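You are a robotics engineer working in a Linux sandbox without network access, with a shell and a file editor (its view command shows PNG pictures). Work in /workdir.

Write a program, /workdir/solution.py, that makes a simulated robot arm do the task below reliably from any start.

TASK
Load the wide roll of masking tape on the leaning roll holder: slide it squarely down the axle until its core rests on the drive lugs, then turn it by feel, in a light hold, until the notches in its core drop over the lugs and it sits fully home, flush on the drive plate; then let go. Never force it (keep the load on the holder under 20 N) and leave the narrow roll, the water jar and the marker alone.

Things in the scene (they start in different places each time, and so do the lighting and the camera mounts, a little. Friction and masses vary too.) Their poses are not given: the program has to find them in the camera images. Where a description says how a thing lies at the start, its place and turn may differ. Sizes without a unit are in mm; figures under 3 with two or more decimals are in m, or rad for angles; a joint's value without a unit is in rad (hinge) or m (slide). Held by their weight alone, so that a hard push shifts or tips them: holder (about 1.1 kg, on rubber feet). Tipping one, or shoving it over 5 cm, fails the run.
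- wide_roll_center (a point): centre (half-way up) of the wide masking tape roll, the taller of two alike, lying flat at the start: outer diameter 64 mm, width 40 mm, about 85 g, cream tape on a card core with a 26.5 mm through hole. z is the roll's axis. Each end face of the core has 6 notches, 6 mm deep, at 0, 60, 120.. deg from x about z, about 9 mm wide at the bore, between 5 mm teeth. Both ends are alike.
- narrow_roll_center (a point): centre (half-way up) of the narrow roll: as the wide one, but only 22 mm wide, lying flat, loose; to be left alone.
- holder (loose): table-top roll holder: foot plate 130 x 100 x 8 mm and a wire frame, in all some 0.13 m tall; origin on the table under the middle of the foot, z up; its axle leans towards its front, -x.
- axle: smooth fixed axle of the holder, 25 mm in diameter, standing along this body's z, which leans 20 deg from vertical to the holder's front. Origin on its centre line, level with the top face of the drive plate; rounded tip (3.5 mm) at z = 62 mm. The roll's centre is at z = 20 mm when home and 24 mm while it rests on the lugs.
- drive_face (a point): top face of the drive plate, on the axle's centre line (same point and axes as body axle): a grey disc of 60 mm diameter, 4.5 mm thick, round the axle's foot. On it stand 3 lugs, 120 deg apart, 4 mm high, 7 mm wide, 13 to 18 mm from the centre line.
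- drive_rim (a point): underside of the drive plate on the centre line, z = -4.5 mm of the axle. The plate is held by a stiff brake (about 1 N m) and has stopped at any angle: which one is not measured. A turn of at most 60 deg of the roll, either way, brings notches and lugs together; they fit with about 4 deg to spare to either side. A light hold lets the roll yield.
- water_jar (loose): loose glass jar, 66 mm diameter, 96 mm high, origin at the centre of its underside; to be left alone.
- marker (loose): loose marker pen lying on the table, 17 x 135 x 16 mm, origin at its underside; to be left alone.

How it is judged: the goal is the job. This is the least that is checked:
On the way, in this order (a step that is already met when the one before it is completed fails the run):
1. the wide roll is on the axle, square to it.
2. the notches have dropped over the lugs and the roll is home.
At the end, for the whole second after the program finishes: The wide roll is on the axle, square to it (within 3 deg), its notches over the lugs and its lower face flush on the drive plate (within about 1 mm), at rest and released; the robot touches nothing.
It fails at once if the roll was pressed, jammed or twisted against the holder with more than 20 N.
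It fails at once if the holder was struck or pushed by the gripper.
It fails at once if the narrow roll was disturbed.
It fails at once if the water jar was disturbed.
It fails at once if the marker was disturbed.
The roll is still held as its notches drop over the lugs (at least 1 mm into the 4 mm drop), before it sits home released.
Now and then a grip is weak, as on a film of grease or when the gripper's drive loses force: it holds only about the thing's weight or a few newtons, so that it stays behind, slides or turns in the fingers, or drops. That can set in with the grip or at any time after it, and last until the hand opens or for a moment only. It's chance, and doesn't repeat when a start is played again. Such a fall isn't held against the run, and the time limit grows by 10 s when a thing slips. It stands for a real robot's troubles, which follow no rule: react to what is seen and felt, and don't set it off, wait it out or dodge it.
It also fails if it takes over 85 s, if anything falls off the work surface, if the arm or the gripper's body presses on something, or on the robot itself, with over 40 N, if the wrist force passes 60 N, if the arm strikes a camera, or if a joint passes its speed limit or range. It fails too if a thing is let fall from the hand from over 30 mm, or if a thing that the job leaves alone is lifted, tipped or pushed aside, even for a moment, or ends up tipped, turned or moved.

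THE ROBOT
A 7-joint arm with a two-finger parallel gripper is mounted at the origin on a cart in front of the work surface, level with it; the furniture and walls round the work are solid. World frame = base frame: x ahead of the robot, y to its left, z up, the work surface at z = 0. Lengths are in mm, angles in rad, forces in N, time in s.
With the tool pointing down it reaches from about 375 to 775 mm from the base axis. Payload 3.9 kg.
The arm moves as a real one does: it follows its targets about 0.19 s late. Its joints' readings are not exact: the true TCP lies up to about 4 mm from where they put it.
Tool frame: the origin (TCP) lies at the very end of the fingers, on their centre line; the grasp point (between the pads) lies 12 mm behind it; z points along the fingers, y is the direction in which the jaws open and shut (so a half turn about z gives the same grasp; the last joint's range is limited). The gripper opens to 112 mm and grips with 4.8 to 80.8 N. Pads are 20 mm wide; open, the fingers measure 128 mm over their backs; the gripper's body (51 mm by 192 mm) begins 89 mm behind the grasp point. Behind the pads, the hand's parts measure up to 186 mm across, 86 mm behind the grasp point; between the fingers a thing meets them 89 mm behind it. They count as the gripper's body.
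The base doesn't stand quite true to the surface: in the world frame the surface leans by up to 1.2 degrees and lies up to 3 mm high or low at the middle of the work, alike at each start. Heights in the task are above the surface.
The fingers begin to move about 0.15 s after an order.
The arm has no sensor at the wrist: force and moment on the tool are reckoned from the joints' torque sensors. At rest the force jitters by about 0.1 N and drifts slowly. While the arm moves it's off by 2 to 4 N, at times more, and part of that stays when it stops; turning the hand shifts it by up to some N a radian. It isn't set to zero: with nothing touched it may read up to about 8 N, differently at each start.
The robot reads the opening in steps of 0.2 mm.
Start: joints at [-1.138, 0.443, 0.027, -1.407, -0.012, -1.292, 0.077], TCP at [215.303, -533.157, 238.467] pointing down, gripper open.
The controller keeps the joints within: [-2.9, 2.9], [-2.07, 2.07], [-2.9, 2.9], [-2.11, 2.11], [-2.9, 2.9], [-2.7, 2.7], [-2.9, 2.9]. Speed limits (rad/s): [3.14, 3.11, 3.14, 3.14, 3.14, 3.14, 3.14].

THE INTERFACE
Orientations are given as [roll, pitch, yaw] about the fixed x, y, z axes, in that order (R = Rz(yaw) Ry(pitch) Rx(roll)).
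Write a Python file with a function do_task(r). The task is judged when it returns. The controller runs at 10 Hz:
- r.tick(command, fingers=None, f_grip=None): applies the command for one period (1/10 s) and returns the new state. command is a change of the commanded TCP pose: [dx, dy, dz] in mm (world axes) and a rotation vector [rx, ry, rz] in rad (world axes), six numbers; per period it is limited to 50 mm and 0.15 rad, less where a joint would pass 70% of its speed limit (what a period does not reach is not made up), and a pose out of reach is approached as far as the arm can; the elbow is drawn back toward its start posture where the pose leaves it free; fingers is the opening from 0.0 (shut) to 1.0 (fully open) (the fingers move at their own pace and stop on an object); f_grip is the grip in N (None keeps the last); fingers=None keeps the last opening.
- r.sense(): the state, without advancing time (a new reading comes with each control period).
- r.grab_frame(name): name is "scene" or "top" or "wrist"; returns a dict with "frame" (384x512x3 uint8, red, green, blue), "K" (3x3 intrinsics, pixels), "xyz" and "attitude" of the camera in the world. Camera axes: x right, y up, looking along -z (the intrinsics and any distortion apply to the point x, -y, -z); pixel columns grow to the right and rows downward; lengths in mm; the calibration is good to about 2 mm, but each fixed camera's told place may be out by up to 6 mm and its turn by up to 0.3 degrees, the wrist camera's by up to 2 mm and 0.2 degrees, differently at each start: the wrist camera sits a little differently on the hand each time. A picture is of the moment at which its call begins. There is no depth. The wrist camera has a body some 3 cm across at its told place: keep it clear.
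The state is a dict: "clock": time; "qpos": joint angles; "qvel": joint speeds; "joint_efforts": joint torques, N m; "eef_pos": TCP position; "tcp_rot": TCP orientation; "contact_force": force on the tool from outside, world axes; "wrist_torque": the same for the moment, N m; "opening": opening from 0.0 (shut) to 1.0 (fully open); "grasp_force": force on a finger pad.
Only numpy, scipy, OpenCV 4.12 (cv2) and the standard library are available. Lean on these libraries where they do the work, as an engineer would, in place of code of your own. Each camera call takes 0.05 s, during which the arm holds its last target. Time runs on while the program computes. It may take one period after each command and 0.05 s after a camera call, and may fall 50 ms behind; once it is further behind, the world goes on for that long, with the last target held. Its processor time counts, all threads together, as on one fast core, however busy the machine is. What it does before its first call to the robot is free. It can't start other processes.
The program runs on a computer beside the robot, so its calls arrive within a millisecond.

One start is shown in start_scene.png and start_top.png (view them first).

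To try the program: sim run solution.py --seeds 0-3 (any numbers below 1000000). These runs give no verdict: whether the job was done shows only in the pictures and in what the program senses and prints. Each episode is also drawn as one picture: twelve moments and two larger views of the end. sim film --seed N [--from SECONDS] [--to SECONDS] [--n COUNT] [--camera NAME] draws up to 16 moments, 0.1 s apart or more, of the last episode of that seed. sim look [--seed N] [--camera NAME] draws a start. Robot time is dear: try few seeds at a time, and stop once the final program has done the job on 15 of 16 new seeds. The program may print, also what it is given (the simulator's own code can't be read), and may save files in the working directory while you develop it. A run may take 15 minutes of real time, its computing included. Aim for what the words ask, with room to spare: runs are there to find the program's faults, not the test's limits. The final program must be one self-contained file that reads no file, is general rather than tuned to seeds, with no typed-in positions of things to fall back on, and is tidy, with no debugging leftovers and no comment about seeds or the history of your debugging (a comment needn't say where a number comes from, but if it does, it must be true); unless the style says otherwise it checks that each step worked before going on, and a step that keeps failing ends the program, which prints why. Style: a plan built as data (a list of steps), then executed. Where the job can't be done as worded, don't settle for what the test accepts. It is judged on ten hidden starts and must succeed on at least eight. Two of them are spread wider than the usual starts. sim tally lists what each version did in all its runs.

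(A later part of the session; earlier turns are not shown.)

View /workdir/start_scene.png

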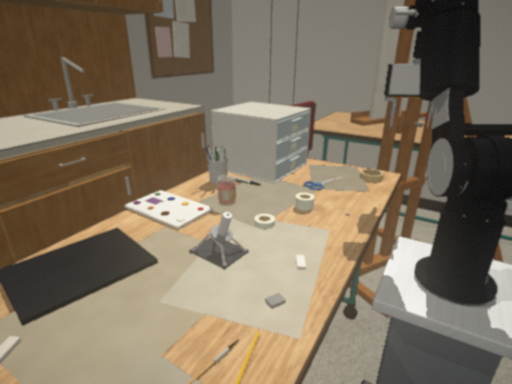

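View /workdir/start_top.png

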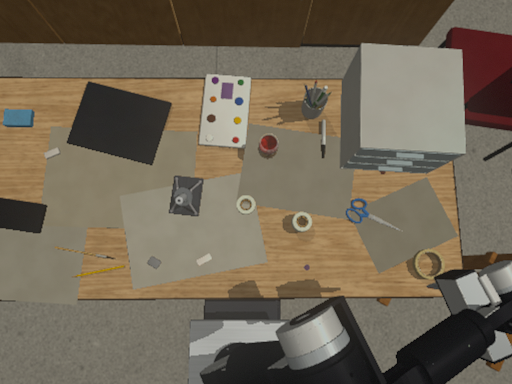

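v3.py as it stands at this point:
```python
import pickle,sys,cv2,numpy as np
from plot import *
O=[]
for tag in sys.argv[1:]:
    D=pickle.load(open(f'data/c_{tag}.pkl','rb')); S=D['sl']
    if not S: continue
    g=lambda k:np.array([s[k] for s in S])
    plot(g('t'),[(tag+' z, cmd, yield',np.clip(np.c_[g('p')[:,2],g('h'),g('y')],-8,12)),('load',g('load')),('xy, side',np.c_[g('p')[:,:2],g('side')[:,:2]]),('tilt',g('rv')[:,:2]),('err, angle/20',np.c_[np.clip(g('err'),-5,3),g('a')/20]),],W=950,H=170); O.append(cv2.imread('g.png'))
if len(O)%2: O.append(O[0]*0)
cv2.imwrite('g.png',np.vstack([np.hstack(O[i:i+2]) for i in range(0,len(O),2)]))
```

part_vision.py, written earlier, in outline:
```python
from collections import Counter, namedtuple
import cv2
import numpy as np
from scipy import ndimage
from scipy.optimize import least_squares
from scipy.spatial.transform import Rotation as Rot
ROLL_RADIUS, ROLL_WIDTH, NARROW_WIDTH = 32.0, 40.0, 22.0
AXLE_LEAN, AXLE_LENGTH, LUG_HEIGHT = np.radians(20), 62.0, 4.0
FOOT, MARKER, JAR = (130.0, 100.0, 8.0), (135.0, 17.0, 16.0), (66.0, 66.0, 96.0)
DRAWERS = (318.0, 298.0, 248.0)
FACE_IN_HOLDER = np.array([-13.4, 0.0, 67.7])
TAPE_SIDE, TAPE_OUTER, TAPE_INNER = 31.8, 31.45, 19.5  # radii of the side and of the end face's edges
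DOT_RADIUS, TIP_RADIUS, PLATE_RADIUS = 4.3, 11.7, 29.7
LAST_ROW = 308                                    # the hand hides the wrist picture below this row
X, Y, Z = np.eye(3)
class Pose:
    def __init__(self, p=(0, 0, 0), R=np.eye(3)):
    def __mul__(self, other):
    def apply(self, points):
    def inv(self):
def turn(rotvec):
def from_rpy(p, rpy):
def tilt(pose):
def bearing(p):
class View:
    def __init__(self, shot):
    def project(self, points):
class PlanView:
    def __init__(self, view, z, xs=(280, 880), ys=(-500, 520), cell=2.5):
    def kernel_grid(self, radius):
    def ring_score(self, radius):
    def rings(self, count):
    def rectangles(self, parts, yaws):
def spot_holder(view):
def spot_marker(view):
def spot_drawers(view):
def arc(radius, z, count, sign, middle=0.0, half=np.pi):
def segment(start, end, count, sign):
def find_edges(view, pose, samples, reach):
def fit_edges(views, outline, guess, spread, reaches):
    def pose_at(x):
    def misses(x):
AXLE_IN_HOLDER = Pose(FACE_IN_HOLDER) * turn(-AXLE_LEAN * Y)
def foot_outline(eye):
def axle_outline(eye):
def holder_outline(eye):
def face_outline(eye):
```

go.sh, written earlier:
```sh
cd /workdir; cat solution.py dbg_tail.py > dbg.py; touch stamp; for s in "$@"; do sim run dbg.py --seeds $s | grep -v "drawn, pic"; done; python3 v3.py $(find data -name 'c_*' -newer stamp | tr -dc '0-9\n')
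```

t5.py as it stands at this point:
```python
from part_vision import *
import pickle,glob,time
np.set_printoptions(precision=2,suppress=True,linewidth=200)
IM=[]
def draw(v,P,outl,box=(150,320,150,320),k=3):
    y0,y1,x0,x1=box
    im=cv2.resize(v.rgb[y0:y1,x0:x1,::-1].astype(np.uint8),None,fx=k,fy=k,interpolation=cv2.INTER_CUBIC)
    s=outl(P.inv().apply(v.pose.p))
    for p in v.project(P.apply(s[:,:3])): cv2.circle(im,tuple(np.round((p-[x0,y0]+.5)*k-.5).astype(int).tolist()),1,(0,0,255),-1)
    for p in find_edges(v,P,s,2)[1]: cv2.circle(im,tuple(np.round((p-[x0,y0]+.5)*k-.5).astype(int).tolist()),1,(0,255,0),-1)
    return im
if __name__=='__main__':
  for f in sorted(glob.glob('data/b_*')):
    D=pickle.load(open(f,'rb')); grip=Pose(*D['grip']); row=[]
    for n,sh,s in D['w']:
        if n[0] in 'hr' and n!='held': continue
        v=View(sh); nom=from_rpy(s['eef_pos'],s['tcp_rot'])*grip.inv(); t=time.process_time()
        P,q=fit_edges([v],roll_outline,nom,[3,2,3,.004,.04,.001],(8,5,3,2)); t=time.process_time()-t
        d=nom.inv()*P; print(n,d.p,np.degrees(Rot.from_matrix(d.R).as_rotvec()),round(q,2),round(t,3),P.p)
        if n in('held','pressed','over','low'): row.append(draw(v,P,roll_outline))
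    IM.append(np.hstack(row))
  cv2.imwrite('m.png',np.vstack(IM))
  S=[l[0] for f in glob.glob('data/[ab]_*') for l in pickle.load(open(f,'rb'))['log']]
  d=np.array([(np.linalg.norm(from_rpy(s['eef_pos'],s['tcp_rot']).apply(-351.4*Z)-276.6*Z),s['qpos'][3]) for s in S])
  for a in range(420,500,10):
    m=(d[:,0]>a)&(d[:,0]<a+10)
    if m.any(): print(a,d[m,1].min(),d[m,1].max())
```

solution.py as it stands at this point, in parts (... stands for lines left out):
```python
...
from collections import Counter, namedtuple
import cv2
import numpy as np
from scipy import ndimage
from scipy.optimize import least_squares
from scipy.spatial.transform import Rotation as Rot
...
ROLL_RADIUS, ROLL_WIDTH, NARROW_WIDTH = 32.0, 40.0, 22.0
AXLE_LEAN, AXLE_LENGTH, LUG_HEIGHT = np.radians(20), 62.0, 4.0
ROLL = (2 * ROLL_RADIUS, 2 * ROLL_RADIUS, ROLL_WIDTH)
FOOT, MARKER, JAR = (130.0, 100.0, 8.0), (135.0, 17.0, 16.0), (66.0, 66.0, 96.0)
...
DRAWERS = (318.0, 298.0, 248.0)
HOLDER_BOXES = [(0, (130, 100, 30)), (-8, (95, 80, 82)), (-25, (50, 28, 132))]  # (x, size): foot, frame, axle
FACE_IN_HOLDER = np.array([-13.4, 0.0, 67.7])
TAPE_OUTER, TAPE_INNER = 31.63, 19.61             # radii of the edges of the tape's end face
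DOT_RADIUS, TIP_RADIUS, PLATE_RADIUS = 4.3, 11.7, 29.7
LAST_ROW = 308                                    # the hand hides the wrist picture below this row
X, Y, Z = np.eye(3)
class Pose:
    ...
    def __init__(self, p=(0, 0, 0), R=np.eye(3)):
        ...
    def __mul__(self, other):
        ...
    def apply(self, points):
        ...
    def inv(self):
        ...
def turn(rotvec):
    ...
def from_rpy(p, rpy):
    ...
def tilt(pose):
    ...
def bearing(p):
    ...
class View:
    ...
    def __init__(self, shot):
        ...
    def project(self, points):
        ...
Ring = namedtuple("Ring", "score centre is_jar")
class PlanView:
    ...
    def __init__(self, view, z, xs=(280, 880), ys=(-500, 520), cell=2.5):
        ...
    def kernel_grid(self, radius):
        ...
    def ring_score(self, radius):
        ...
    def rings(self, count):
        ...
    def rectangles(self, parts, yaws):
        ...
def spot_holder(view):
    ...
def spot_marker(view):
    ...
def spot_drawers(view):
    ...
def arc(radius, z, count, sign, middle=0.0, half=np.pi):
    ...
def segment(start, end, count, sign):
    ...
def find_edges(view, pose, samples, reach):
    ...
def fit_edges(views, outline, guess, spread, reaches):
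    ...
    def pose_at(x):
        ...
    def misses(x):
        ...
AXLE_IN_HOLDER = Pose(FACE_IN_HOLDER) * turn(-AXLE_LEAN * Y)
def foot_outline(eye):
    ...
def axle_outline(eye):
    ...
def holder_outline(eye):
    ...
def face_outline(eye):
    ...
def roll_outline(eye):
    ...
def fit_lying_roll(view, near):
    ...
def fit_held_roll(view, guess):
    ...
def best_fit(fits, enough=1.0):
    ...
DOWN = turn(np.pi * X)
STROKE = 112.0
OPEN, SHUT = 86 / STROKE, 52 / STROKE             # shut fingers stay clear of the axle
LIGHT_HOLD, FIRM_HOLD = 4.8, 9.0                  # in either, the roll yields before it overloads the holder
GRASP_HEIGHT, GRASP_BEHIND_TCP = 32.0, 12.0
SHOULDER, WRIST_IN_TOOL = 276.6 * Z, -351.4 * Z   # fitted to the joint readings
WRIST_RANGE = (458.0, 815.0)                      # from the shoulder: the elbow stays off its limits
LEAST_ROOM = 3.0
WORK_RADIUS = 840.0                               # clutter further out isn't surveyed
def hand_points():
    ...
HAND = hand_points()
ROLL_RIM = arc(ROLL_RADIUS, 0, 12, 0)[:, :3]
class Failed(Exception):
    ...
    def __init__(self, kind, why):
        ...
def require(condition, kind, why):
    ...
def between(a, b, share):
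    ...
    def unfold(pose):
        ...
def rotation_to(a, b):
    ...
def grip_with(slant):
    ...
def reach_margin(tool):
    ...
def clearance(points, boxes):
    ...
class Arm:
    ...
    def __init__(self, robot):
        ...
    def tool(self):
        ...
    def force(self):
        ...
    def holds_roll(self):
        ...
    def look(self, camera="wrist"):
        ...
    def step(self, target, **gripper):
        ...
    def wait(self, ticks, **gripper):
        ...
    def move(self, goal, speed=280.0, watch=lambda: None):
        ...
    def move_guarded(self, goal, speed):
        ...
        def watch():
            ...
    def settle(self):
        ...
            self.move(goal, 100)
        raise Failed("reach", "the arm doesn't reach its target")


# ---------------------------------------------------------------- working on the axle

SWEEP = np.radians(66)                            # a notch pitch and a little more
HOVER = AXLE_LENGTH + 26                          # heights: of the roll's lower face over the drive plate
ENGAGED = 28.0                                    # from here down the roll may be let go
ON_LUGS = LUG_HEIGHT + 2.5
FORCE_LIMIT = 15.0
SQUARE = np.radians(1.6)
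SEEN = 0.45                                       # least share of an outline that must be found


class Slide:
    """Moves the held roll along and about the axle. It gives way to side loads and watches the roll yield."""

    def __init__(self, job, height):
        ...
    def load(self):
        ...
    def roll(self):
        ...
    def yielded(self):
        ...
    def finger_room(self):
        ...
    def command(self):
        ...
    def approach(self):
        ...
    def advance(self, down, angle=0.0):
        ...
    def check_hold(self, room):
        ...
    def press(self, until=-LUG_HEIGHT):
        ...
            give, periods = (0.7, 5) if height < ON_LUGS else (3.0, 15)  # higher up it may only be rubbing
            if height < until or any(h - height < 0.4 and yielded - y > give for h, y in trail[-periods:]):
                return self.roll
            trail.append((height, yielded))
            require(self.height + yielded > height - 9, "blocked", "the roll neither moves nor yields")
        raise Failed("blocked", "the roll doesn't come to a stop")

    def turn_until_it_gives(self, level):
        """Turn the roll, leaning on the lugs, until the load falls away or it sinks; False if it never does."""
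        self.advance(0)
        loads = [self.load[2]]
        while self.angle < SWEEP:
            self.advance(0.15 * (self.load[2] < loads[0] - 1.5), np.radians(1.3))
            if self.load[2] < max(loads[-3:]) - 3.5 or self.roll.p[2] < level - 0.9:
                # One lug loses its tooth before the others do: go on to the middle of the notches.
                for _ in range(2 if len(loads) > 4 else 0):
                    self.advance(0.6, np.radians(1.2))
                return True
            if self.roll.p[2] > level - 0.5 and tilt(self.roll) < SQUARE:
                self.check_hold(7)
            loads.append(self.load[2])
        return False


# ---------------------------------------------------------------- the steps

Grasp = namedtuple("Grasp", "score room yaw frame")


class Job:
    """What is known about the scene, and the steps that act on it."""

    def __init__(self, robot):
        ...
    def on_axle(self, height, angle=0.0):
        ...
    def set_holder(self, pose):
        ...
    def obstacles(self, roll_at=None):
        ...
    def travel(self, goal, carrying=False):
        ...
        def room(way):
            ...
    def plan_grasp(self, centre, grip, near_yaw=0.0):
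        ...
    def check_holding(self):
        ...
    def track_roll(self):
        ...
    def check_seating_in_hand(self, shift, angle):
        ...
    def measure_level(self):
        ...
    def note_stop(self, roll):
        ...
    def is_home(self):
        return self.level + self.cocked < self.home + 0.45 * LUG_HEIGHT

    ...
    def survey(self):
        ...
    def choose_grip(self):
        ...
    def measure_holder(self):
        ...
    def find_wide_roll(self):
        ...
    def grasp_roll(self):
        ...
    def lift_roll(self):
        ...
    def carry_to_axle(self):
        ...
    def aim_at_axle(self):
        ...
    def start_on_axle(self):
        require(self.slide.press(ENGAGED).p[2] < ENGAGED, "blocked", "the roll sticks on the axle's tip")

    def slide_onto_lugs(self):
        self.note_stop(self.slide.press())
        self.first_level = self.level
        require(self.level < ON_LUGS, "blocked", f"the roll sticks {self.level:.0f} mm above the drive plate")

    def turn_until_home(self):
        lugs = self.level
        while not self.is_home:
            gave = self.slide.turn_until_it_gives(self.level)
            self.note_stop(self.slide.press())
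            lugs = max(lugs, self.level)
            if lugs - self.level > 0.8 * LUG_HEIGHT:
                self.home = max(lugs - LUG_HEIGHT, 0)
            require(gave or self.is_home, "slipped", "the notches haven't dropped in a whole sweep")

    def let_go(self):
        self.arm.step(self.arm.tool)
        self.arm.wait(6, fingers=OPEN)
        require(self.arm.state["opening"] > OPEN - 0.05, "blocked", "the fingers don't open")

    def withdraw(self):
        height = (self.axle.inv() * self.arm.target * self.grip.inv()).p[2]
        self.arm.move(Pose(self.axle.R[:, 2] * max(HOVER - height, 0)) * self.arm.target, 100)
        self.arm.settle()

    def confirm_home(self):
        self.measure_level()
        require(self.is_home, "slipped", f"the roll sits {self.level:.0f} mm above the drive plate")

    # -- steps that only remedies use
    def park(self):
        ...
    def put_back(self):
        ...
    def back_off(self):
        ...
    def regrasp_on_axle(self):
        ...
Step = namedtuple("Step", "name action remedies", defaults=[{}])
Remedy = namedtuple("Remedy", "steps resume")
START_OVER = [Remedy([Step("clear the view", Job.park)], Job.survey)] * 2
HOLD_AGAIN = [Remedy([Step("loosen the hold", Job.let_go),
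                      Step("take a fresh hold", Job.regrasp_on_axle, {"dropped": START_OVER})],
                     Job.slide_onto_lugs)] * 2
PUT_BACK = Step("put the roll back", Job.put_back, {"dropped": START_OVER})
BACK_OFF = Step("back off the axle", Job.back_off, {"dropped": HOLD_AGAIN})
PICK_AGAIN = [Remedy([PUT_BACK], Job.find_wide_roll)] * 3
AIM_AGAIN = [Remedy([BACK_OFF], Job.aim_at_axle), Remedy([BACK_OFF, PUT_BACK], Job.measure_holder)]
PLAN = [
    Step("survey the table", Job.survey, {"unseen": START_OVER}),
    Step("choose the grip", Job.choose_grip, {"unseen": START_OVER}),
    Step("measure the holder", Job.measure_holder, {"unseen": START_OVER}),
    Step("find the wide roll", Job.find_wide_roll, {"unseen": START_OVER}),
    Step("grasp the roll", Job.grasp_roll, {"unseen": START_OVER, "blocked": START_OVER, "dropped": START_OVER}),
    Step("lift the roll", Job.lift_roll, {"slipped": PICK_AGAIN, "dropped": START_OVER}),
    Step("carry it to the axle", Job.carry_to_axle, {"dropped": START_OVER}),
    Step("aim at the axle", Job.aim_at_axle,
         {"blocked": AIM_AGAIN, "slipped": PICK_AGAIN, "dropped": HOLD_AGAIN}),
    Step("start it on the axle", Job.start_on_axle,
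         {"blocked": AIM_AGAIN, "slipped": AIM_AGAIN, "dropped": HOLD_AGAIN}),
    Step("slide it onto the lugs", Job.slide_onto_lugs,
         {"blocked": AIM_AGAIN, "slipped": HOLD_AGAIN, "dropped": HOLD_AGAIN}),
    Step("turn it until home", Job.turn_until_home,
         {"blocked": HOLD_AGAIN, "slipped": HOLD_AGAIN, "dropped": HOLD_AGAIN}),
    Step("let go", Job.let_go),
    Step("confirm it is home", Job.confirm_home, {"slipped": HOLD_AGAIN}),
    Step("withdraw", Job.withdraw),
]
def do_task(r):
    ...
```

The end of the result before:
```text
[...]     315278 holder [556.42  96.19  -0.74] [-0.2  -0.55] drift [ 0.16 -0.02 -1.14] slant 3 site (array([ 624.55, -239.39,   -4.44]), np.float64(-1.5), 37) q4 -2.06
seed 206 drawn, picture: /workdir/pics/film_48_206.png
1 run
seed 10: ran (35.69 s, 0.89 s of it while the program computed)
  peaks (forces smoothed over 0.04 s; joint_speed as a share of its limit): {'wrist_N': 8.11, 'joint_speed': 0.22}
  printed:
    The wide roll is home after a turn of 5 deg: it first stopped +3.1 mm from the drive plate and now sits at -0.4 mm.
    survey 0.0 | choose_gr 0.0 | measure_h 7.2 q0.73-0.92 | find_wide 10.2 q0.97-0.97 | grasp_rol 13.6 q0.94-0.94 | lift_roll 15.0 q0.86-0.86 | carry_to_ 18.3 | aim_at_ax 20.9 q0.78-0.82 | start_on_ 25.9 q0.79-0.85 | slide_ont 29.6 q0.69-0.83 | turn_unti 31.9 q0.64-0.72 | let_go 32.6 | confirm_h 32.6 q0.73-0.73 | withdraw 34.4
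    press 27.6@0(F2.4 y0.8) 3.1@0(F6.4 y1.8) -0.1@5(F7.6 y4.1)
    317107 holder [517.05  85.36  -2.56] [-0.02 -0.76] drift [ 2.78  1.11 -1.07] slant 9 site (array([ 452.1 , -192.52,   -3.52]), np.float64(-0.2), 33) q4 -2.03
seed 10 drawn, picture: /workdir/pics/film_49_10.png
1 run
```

```bash
cd /workdir; python3 v3.py 315278 317107; sed -i 's/from part_vision import/from solution import/' t5.py; cat > t8.py <<'E'
from t5 import *
D=pickle.load(open('data/c_315278.pkl','rb')); A=Pose(*D['axle']); G=Pose(*D['grip']); H=Pose(*D['holder'])
for _,f,_ in D['fr']: f['frame']=cv2.imdecode(f['frame'],1)
row=[draw(View(f),H,holder_outline,(110,280,150,320)) for _,f,_ in D['fr'][1:4]]
held=G.inv(); T=[23,31.9,34,38,40]
for _,f,s in D['fr']:
    if s['clock']<21: continue
    v=View(f); tool=from_rpy(s['eef_pos'],s['tcp_rot']); P,q=fit_held_roll(v,tool*held); held=tool.inv()*P
    if T and s['clock']>T[0]:
        T.pop(0); row.append(draw(v,P,roll_outline)); d=A.inv()*P; print(s['clock'],d.p,np.degrees(d.R[:2,2]),q)
cv2.imwrite('m.png',np.vstack([np.hstack(row[:4]),np.hstack(row[4:])]))
E
python3 t8.py
```

View /workdir/m.png

View /workdir/g.png

```text
23.1 [-0.11 -0.44 66.4 ] [ 0.   -0.02] 0.7625
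31.95 [-0.01 -0.3   1.96] [-0.95  0.48] 0.66875
34.05 [-0.08 -0.55  1.79] [-0.95  1.42] 0.64375
38.1 [ 0.74 -0.33  2.42] [0.08 0.13] 0.68125
40.05 [ 0.26  0.87 -1.18] [0.09 0.35] 0.69375
```

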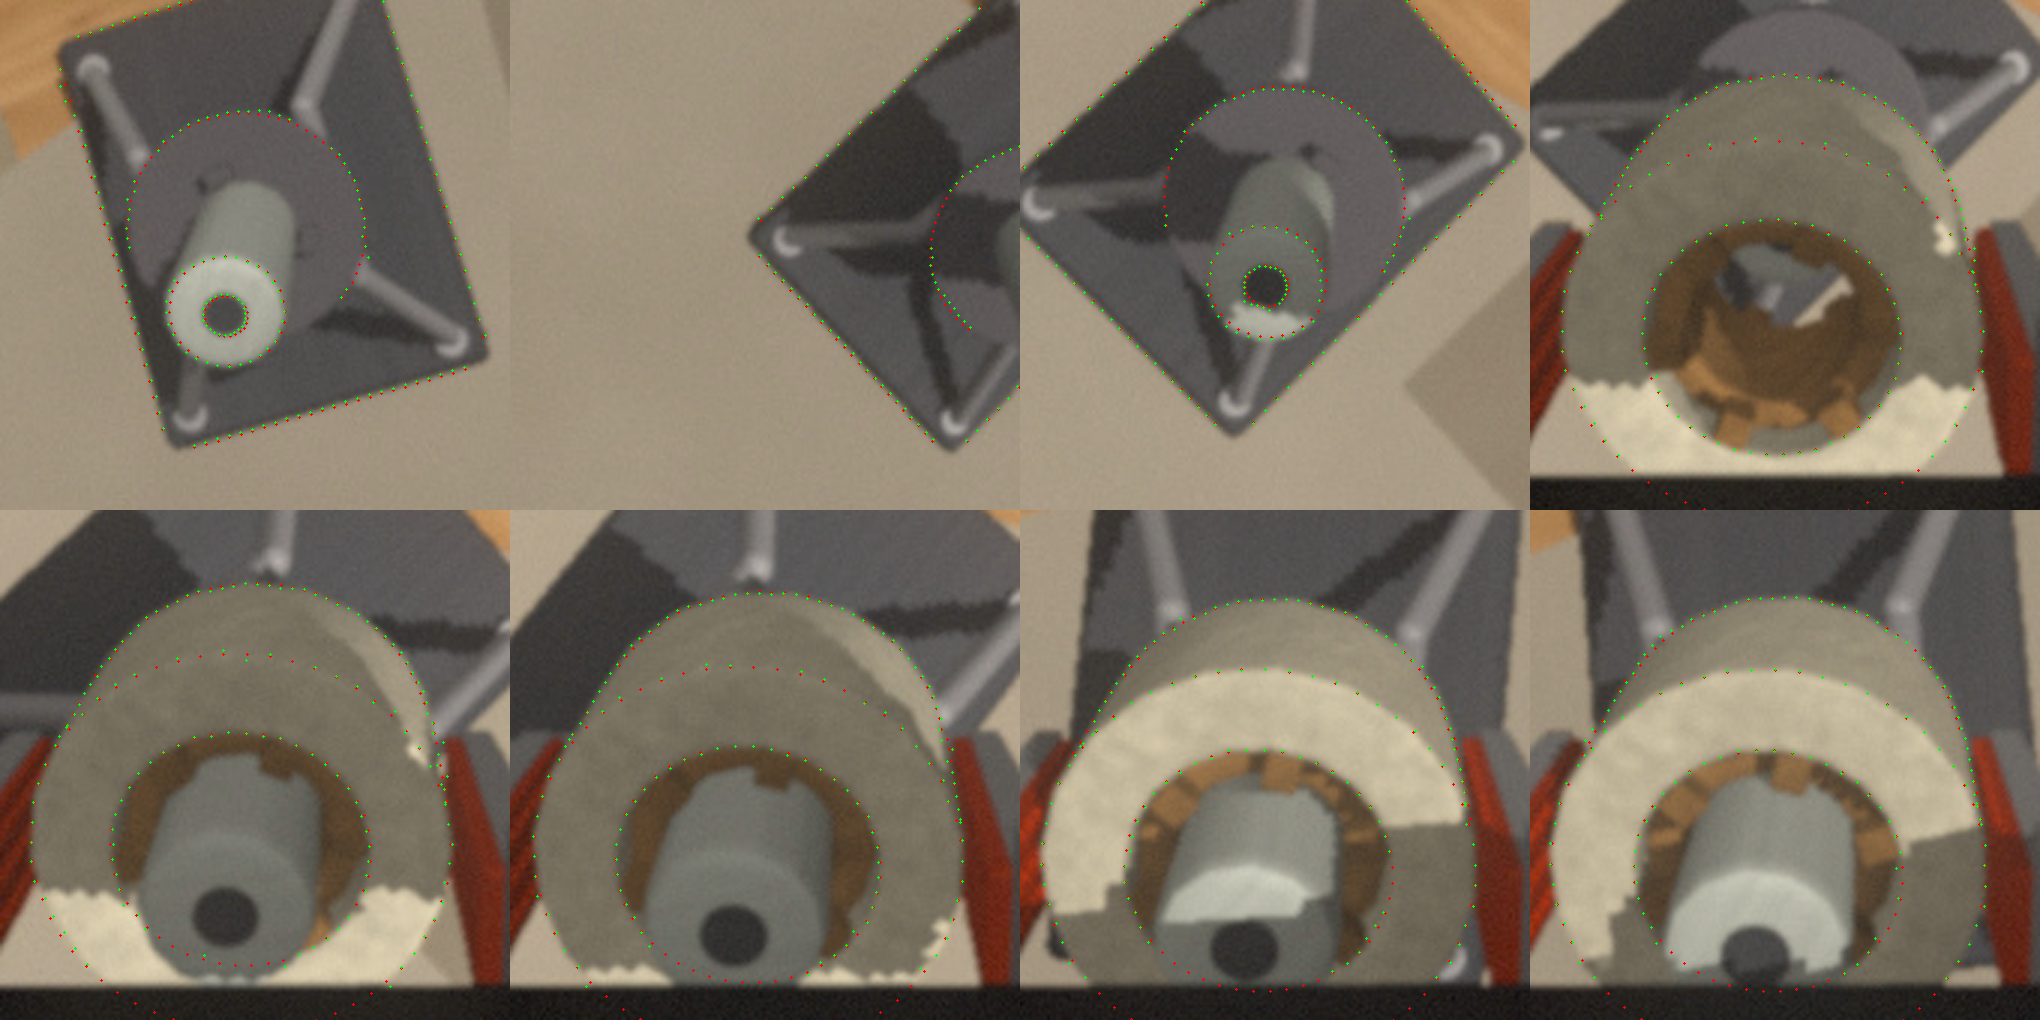

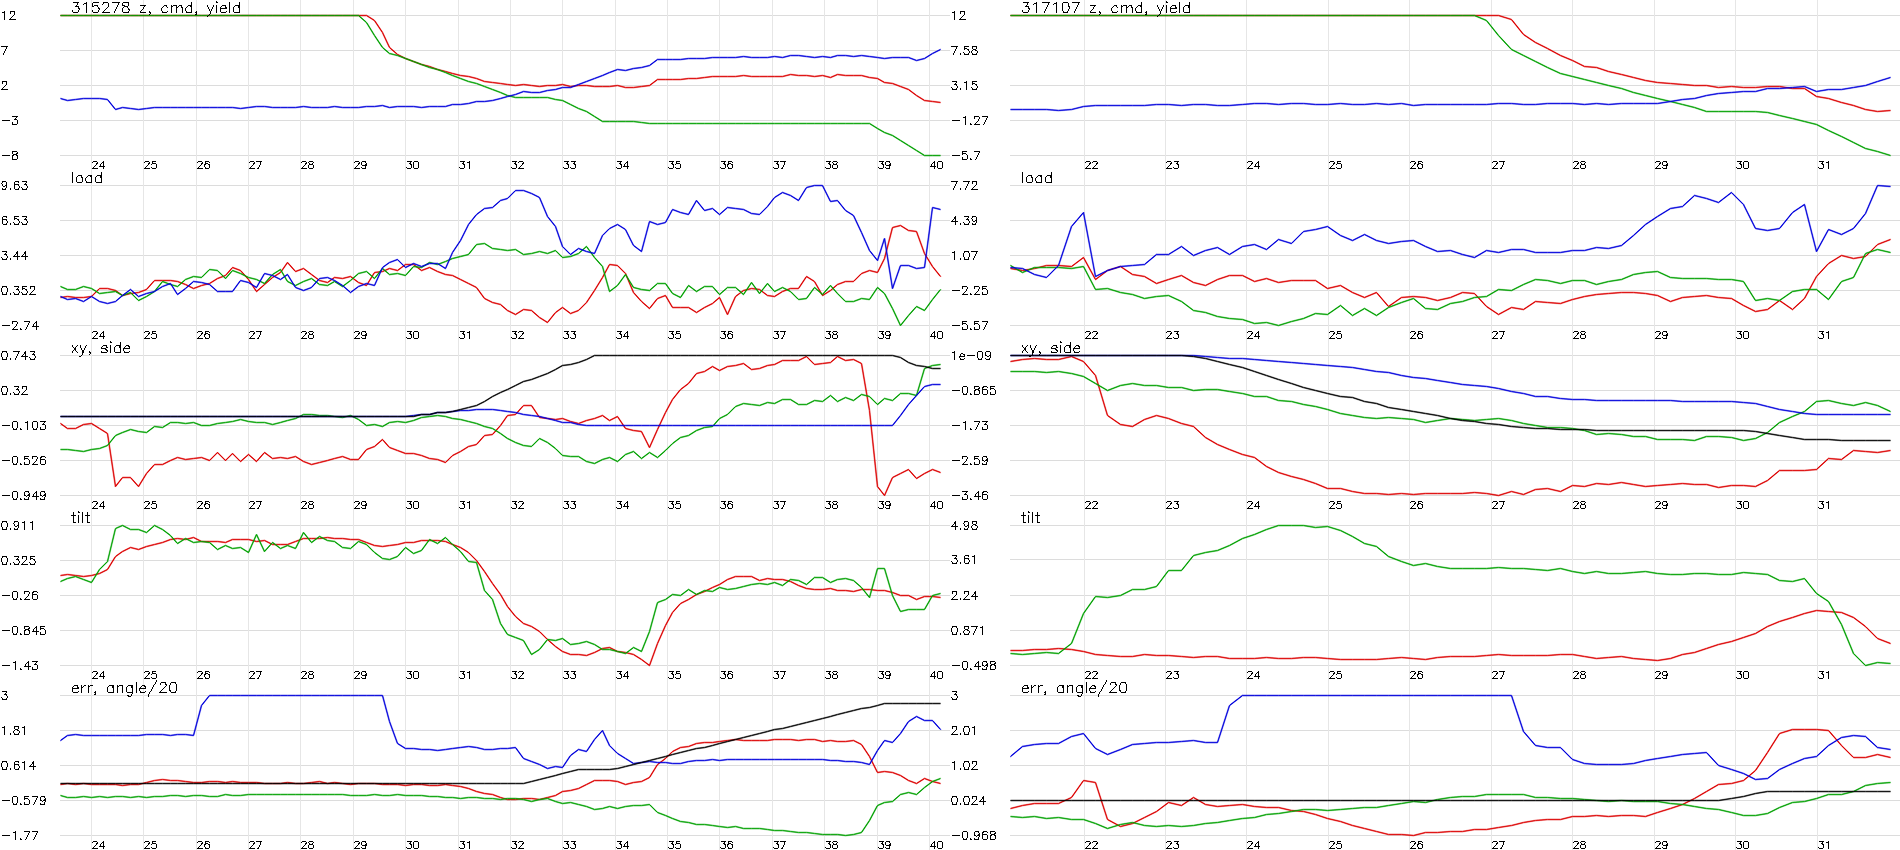

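```bash
cd /workdir; python3 - <<'E'
s=open('solution.py').read()
def rep(a,b):
    global s
    assert s.count(a)==1,(a,s.count(a)); s=s.replace(a,b)
def block(a,b,new):
    global s
    i=s.index(a); j=s.index(b,i); s=s[:i]+new+s[j:]
block("    def turn_until_it_gives","\n# ---------------------------------------------------------------- the steps",'''    def turn_until_it_gives(self, level, most):
        """Turn the roll by at most an angle, leaning on the lugs, until the load falls away or it sinks."""
        self.advance(0)
        loads, end = [self.load[2]], min(self.angle + most, SWEEP)
        while self.angle < end:
            self.advance(0.15 * (self.load[2] < loads[0] - 1.5), TURN_STEP)
            if self.load[2] < max(loads[-3:]) - 3.5 or self.roll.p[2] < level - 0.9:
                if len(loads) > 4:  # one lug loses its tooth before the others: go on to the middle of the notches
                    self.advance(0.6, TURN_STEP)
                    self.advance(0.6, TURN_STEP)
                return
            if self.roll.p[2] > level - 0.5 and tilt(self.roll) < SQUARE:
                self.check_hold(7)
            loads.append(self.load[2])

    def step_back(self):
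        """Lift the roll clear of the lugs and turn it back by half the notches' play."""
        clear = self.roll.p[2] + 2
        for _ in range(12):
            self.advance(-1.0)
            if self.roll.p[2] > clear:
                break
        for _ in range(4):
            self.advance(0, -HALF_PLAY / 4)

''')
rep("HOVER = AXLE","HALF_PLAY, TURN_STEP = np.radians(4.5), np.radians(1.25)\nHOVER = AXLE")
rep("SQUARE = np.radians(1.6)","SQUARE = np.radians(1.0)")
block("    def turn_until_home","    def let_go",'''    def turn_until_home(self):
        """Turn on while the roll lies flat on the lugs; one that is caught on a notch's edge is never twisted far."""
        slide, lugs, steps_back = self.slide, self.level, 0
        overshot = self.level < LUG_HEIGHT - 1.1 or tilt(slide.roll) > SQUARE
        caught = False
        while not self.is_home:
            if overshot and steps_back < 2:
                slide.step_back()
                steps_back, caught = steps_back + 1, False
            else:
                require(slide.angle < SWEEP, "slipped", "the notches haven't dropped in a whole sweep")
                slide.turn_until_it_gives(self.level, HALF_PLAY - TURN_STEP if caught else np.inf)
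            self.note_stop(slide.press())
            lugs = max(lugs, self.level)
            sunk = lugs - self.level
            overshot, caught = caught and sunk > 0.7, sunk > 0.7
            if sunk > 0.8 * LUG_HEIGHT:
                self.home = max(lugs - LUG_HEIGHT, 0)

''')
rep("0.45 * LUG_HEIGHT","0.38 * LUG_HEIGHT")
open('solution.py','w').write(s)
E
awk 'length>120{print FILENAME": "FNR}' solution.py; bash go.sh 206
```

View /workdir/g.png

```text
seed 206: ran (40.52 s, 0.97 s of it while the program computed)
  peaks (forces smoothed over 0.04 s; joint_speed as a share of its limit): {'wrist_N': 7.79, 'joint_speed': 0.25}
  printed:
    The wide roll is home after a turn of -4 deg: it first stopped +1.9 mm from the drive plate and now sits at -1.4 mm.
    survey 0.0 | choose_gr 0.0 | measure_h 7.3 q0.75-0.92 | find_wide 11.7 q1.00-1.00 | grasp_rol 15.1 q0.80-0.80 | lift_roll 16.5 q0.70-0.70 | carry_to_ 21.2 | aim_at_ax 23.4 q0.72-0.78 | start_on_ 28.3 q0.72-0.78 | slide_ont 32.7 q0.63-0.76 | turn_unti 36.7 q0.63-0.71 | let_go 37.5 | confirm_h 37.5 q0.67-0.68 | withdraw 39.2
    press 26.6@0(F1.0 y-0.0) 1.9@0(F8.4 y2.1) -0.8@-4(F6.5 y2.5)
    315278 holder [556.45  96.17  -0.82] [-0.21 -0.55] drift [ 0.19 -0.   -1.12] slant 3 site (array([ 624.57, -239.34,   -4.5 ]), np.float64(-1.5), 37) q4 -2.06
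1 run
```

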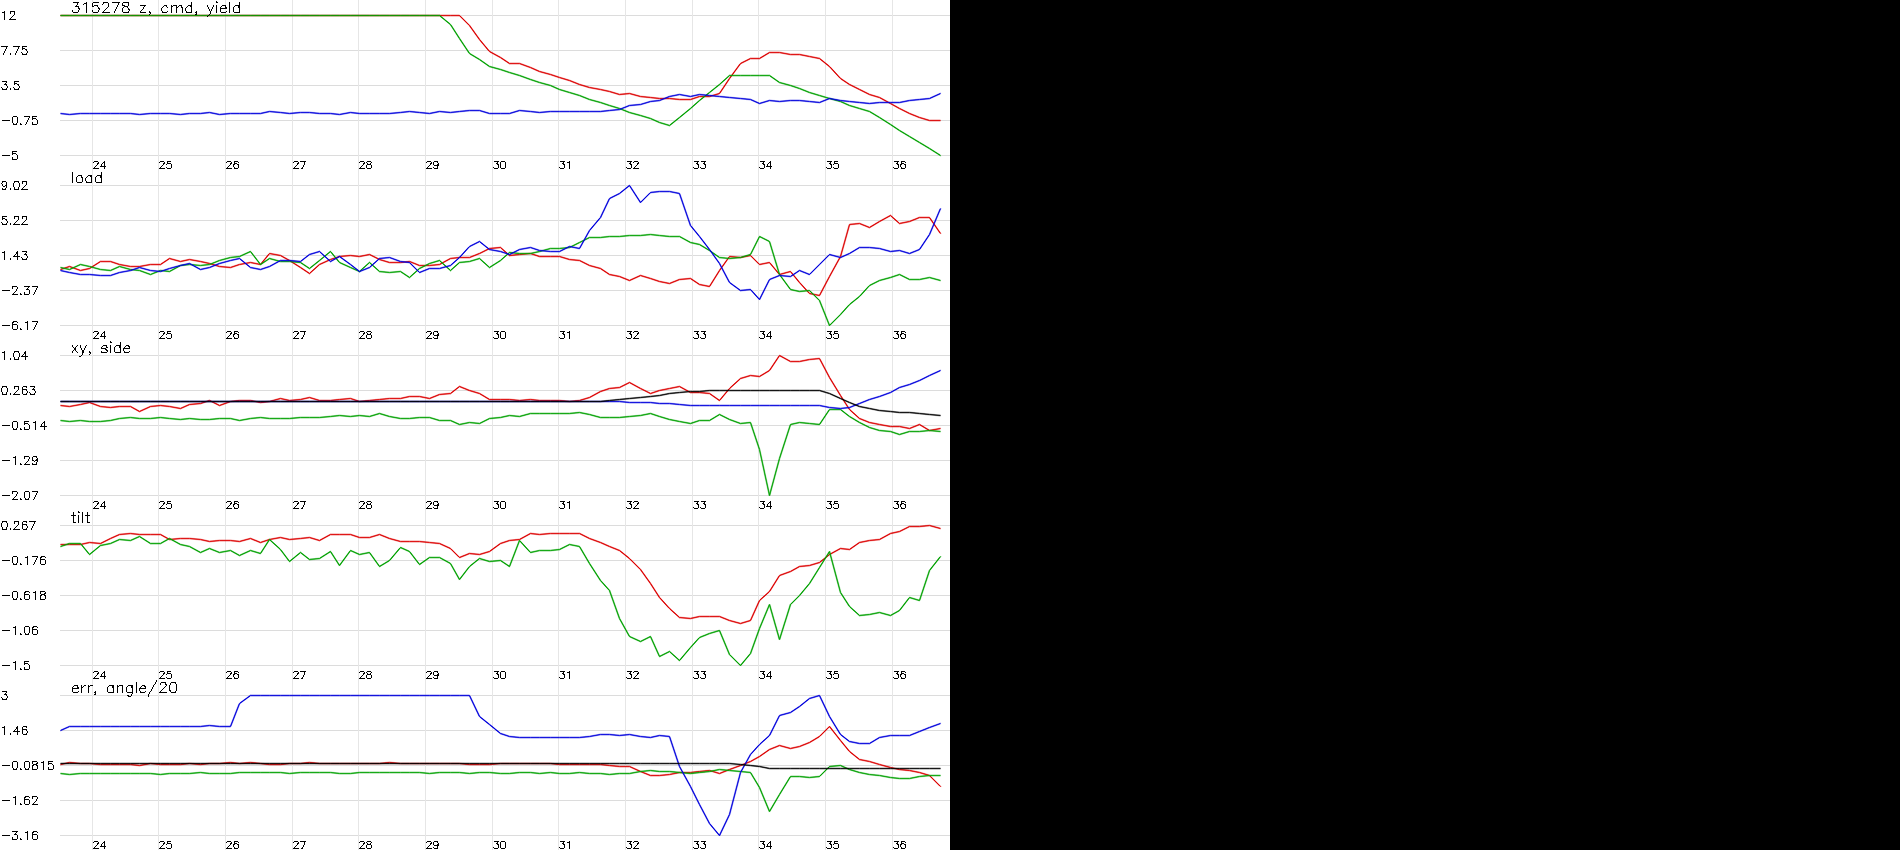

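```bash
cd /workdir; for s in 300-303 304-307; do sim run solution.py --seeds $s | grep -v "drawn\|printed"; done
```

```text
seed 300: ran (37.14 s, 0.84 s of it while the program computed)
  peaks (forces smoothed over 0.04 s; joint_speed as a share of its limit): {'wrist_N': 9.48, 'joint_speed': 0.22}
    The wide roll is home after a turn of 29 deg: it first stopped +3.3 mm from the drive plate and now sits at -0.1 mm.
seed 301: ran (39.09 s, 0.89 s of it while the program computed)
  peaks (forces smoothed over 0.04 s; joint_speed as a share of its limit): {'wrist_N': 7.84, 'joint_speed': 0.21}
    The wide roll is home after a turn of 17 deg: it first stopped +2.6 mm from the drive plate and now sits at -0.6 mm.
seed 302: ran (38.07 s, 0.82 s of it while the program computed)
  peaks (forces smoothed over 0.04 s; joint_speed as a share of its limit): {'wrist_N': 7.37, 'joint_speed': 0.24}
    The wide roll is home after a turn of 30 deg: it first stopped +3.1 mm from the drive plate and now sits at -0.0 mm.
seed 303: ran (38.69 s, 0.89 s of it while the program computed)
  peaks (forces smoothed over 0.04 s; joint_speed as a share of its limit): {'wrist_N': 7.98, 'joint_speed': 0.29}
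    The wide roll is home after a turn of 22 deg: it first stopped +3.6 mm from the drive plate and now sits at -1.0 mm.
4 run
seed 304: ran (39.07 s, 0.82 s of it while the program computed)
  peaks (forces smoothed over 0.04 s; joint_speed as a share of its limit): {'wrist_N': 11.93, 'joint_speed': 0.23}
    The wide roll is home after a turn of 46 deg: it first stopped +3.2 mm from the drive plate and now sits at +0.0 mm.
seed 305: ran (55.06 s, 1.76 s of it while the program computed)
  peaks (forces smoothed over 0.04 s; joint_speed as a share of its limit): {'wrist_N': 7.72, 'joint_speed': 0.25}
    'lift the roll' failed: the roll isn't in the fingers. Trying again.
    The wide roll is home after a turn of 27 deg: it first stopped +2.9 mm from the drive plate and now sits at -0.5 mm.
seed 306: ran (38.07 s, 0.82 s of it while the program computed)
  peaks (forces smoothed over 0.04 s; joint_speed as a share of its limit): {'wrist_N': 12.14, 'joint_speed': 0.19}
    The wide roll is home after a turn of 37 deg: it first stopped +3.2 mm from the drive plate and now sits at -0.2 mm.
seed 307: ran (37.04 s, 0.89 s of it while the program computed)
  peaks (forces smoothed over 0.04 s; joint_speed as a share of its limit): {'wrist_N': 10.02, 'joint_speed': 0.28}
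    The wide roll is home after a turn of -4 deg: it first stopped +3.3 mm from the drive plate and now sits at -0.3 mm.
4 run
```

```bash
cd /workdir; for s in 308-311 312-315; do sim run solution.py --seeds $s | grep -v "drawn\|printed"; done; sim tally | tail -14; python3 - <<'E'
import cv2,glob,numpy as np
I=[cv2.resize(cv2.imread(glob.glob(f'/workdir/pics/film_*_{s}.png')[0])[675:,:600],None,fx=.75,fy=.75,interpolation=cv2.INTER_AREA) for s in range(300,316)]
cv2.imwrite('/workdir/m.png',np.vstack([np.hstack(I[k:k+4]) for k in range(0,16,4)]))
E
```

View /workdir/m.png

```text
seed 308: ran (38.73 s, 0.98 s of it while the program computed)
  peaks (forces smoothed over 0.04 s; joint_speed as a share of its limit): {'wrist_N': 7.88, 'joint_speed': 0.28}
    The wide roll is home after a turn of -4 deg: it first stopped +2.8 mm from the drive plate and now sits at -0.7 mm.
seed 309: ran (53.82 s, 0.97 s of it while the program computed)
  peaks (forces smoothed over 0.04 s; joint_speed as a share of its limit): {'wrist_N': 7.65, 'joint_speed': 0.3}
    'aim at the axle' failed: the roll has moved 14 mm and 0 deg in the fingers. Trying again.
    The wide roll is home after a turn of 0 deg: it first stopped -0.5 mm from the drive plate and now sits at -0.2 mm.
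seed 310: ran (37.7 s, 0.95 s of it while the program computed)
  peaks (forces smoothed over 0.04 s; joint_speed as a share of its limit): {'wrist_N': 7.49, 'joint_speed': 0.28}
    The wide roll is home after a turn of 39 deg: it first stopped +3.8 mm from the drive plate and now sits at +0.4 mm.
seed 311: ran (35.8 s, 0.95 s of it while the program computed)
  peaks (forces smoothed over 0.04 s; joint_speed as a share of its limit): {'wrist_N': 7.66, 'joint_speed': 0.28}
    The wide roll is home after a turn of 0 deg: it first stopped +0.7 mm from the drive plate and now sits at +0.1 mm.
4 run
seed 312: ran (34.3 s, 0.85 s of it while the program computed)
  peaks (forces smoothed over 0.04 s; joint_speed as a share of its limit): {'wrist_N': 8.37, 'joint_speed': 0.29}
    The wide roll is home after a turn of 0 deg: it first stopped -0.3 mm from the drive plate and now sits at -0.6 mm.
seed 313: ran (36.29 s, 0.89 s of it while the program computed)
  peaks (forces smoothed over 0.04 s; joint_speed as a share of its limit): {'wrist_N': 7.47, 'joint_speed': 0.28}
    The wide roll is home after a turn of 5 deg: it first stopped +3.7 mm from the drive plate and now sits at +0.2 mm.
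seed 314: ran (36.83 s, 0.78 s of it while the program computed)
  peaks (forces smoothed over 0.04 s; joint_speed as a share of its limit): {'wrist_N': 8.27, 'joint_speed': 0.28}
    The wide roll is home after a turn of 21 deg: it first stopped +3.3 mm from the drive plate and now sits at -0.6 mm.
seed 315: ran (41.02 s, 1.02 s of it while the program computed)
  peaks (forces smoothed over 0.04 s; joint_speed as a share of its limit): {'wrist_N': 8.59, 'joint_speed': 0.25}
    The wide roll is home after a turn of 42 deg: it first stopped +3.4 mm from the drive plate and now sits at +0.2 mm.
4 run
versions 1-10: 25 runs
version 11, dbg.py: 1 runs, on seeds 8; peak wrist force 7 N, highest fall 75 mm, largest shift of a thing to be left alone 0 mm
version 12, dbg.py: 1 runs, on seeds 24; peak wrist force 8 N, highest fall 0 mm, largest shift of a thing to be left alone 0 mm
version 13, dbg.py: 1 runs, on seeds 7; peak wrist force 7 N, highest fall 0 mm, largest shift of a thing to be left alone 0 mm
version 14, dbg.py: 1 runs, on seeds 9; peak wrist force 8 N, highest fall 0 mm, largest shift of a thing to be left alone 0 mm
version 15, solution.py: 8 runs, on seeds 100-107; peak wrist force 12 N, highest fall 0 mm, largest shift of a thing to be left alone 0 mm
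version 16, dbg.py: 1 runs, on seeds 102; peak wrist force 0 N, highest fall 0 mm, largest shift of a thing to be left alone 0 mm
version 17, dbg.py: 1 runs, on seeds 102; peak wrist force 8 N, highest fall 0 mm, largest shift of a thing to be left alone 0 mm
version 18, solution.py: 8 runs, on seeds 200-207; peak wrist force 8 N, highest fall 0 mm, largest shift of a thing to be left alone 0 mm
version 19, dbg.py: 1 runs, on seeds 206; peak wrist force 8 N, highest fall 0 mm, largest shift of a thing to be left alone 0 mm
version 20, dbg.py: 1 runs, on seeds 10; peak wrist force 8 N, highest fall 0 mm, largest shift of a thing to be left alone 0 mm
version 21, dbg.py: 1 runs, on seeds 206; peak wrist force 8 N, highest fall 0 mm, largest shift of a thing to be left alone 0 mm
version 22, solution.py as it stands: 16 runs, on seeds 300-315; peak wrist force 12 N, highest fall 4 mm, largest shift of a thing to be left alone 0 mm
```

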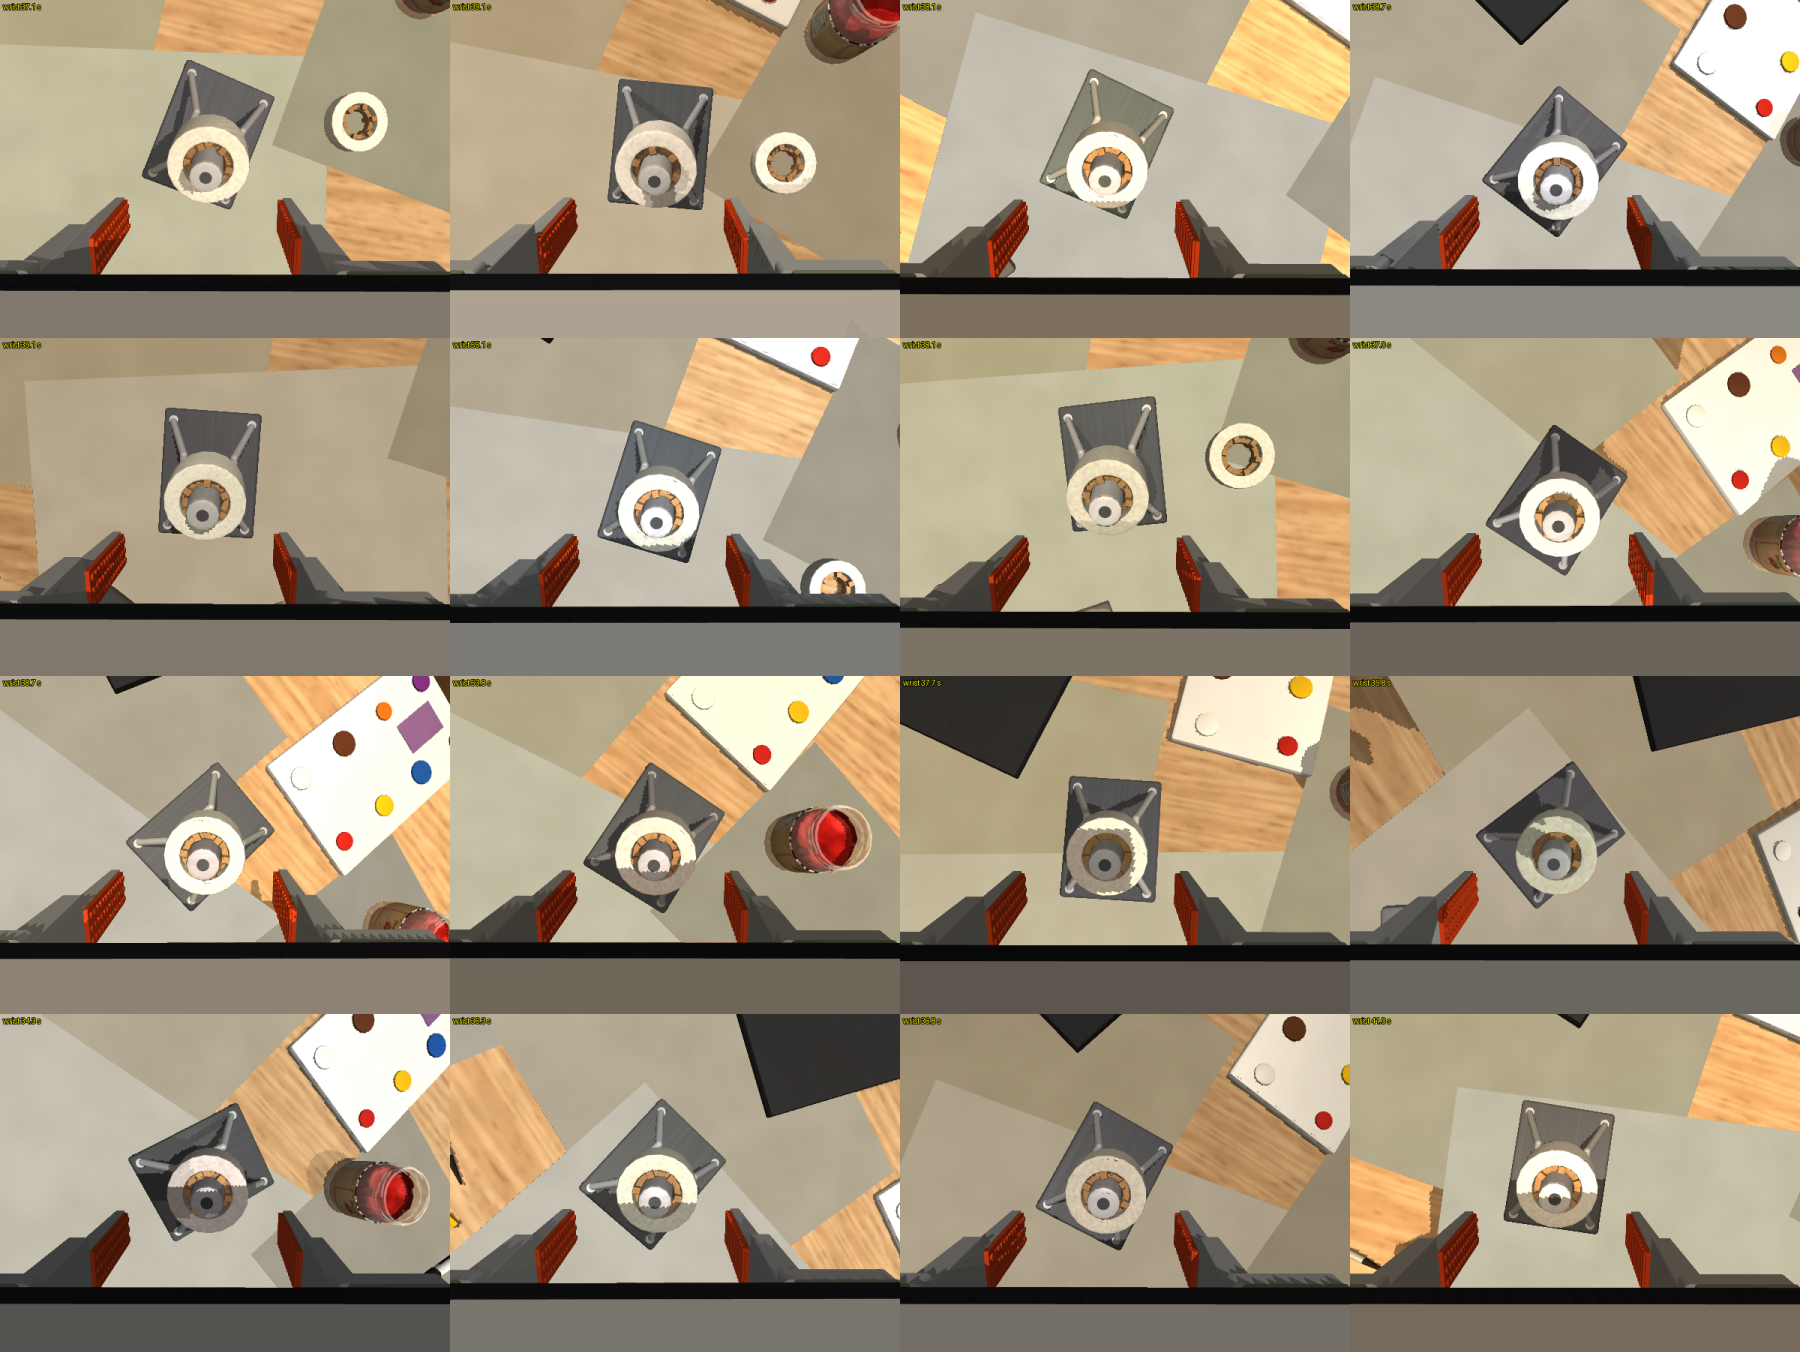

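```bash
cd /workdir; grep -n -i "seed\|debug\|open(\|pickle" solution.py; python3 - <<'E'
import ast,re
s=open('solution.py').read(); t=ast.parse(s)
n={x.name for x in ast.walk(t) if isinstance(x,(ast.FunctionDef,ast.ClassDef))}|{x.id for x in ast.walk(t) if isinstance(x,ast.Name) and x.id.isupper()}
print('unused:',[k for k in n if len(re.findall(r'\b%s\b'%k,s))<2], len(s.splitlines()),'lines')
E
mkdir -p dev; mv $(ls *.py *.sh | grep -v '^solution.py$') data m.png g.png stamp dev/; rm -rf __pycache__; ls; sim tally | tail -1
```

```text
unused: ['do_task', '__mul__'] 861 lines
dev
g0.png
g1.png
pics
solution.py
start_scene.png
start_top.png
version 22, solution.py as it stands: 16 runs, on seeds 300-315; peak wrist force 12 N, highest fall 4 mm, largest shift of a thing to be left alone 0 mm
```

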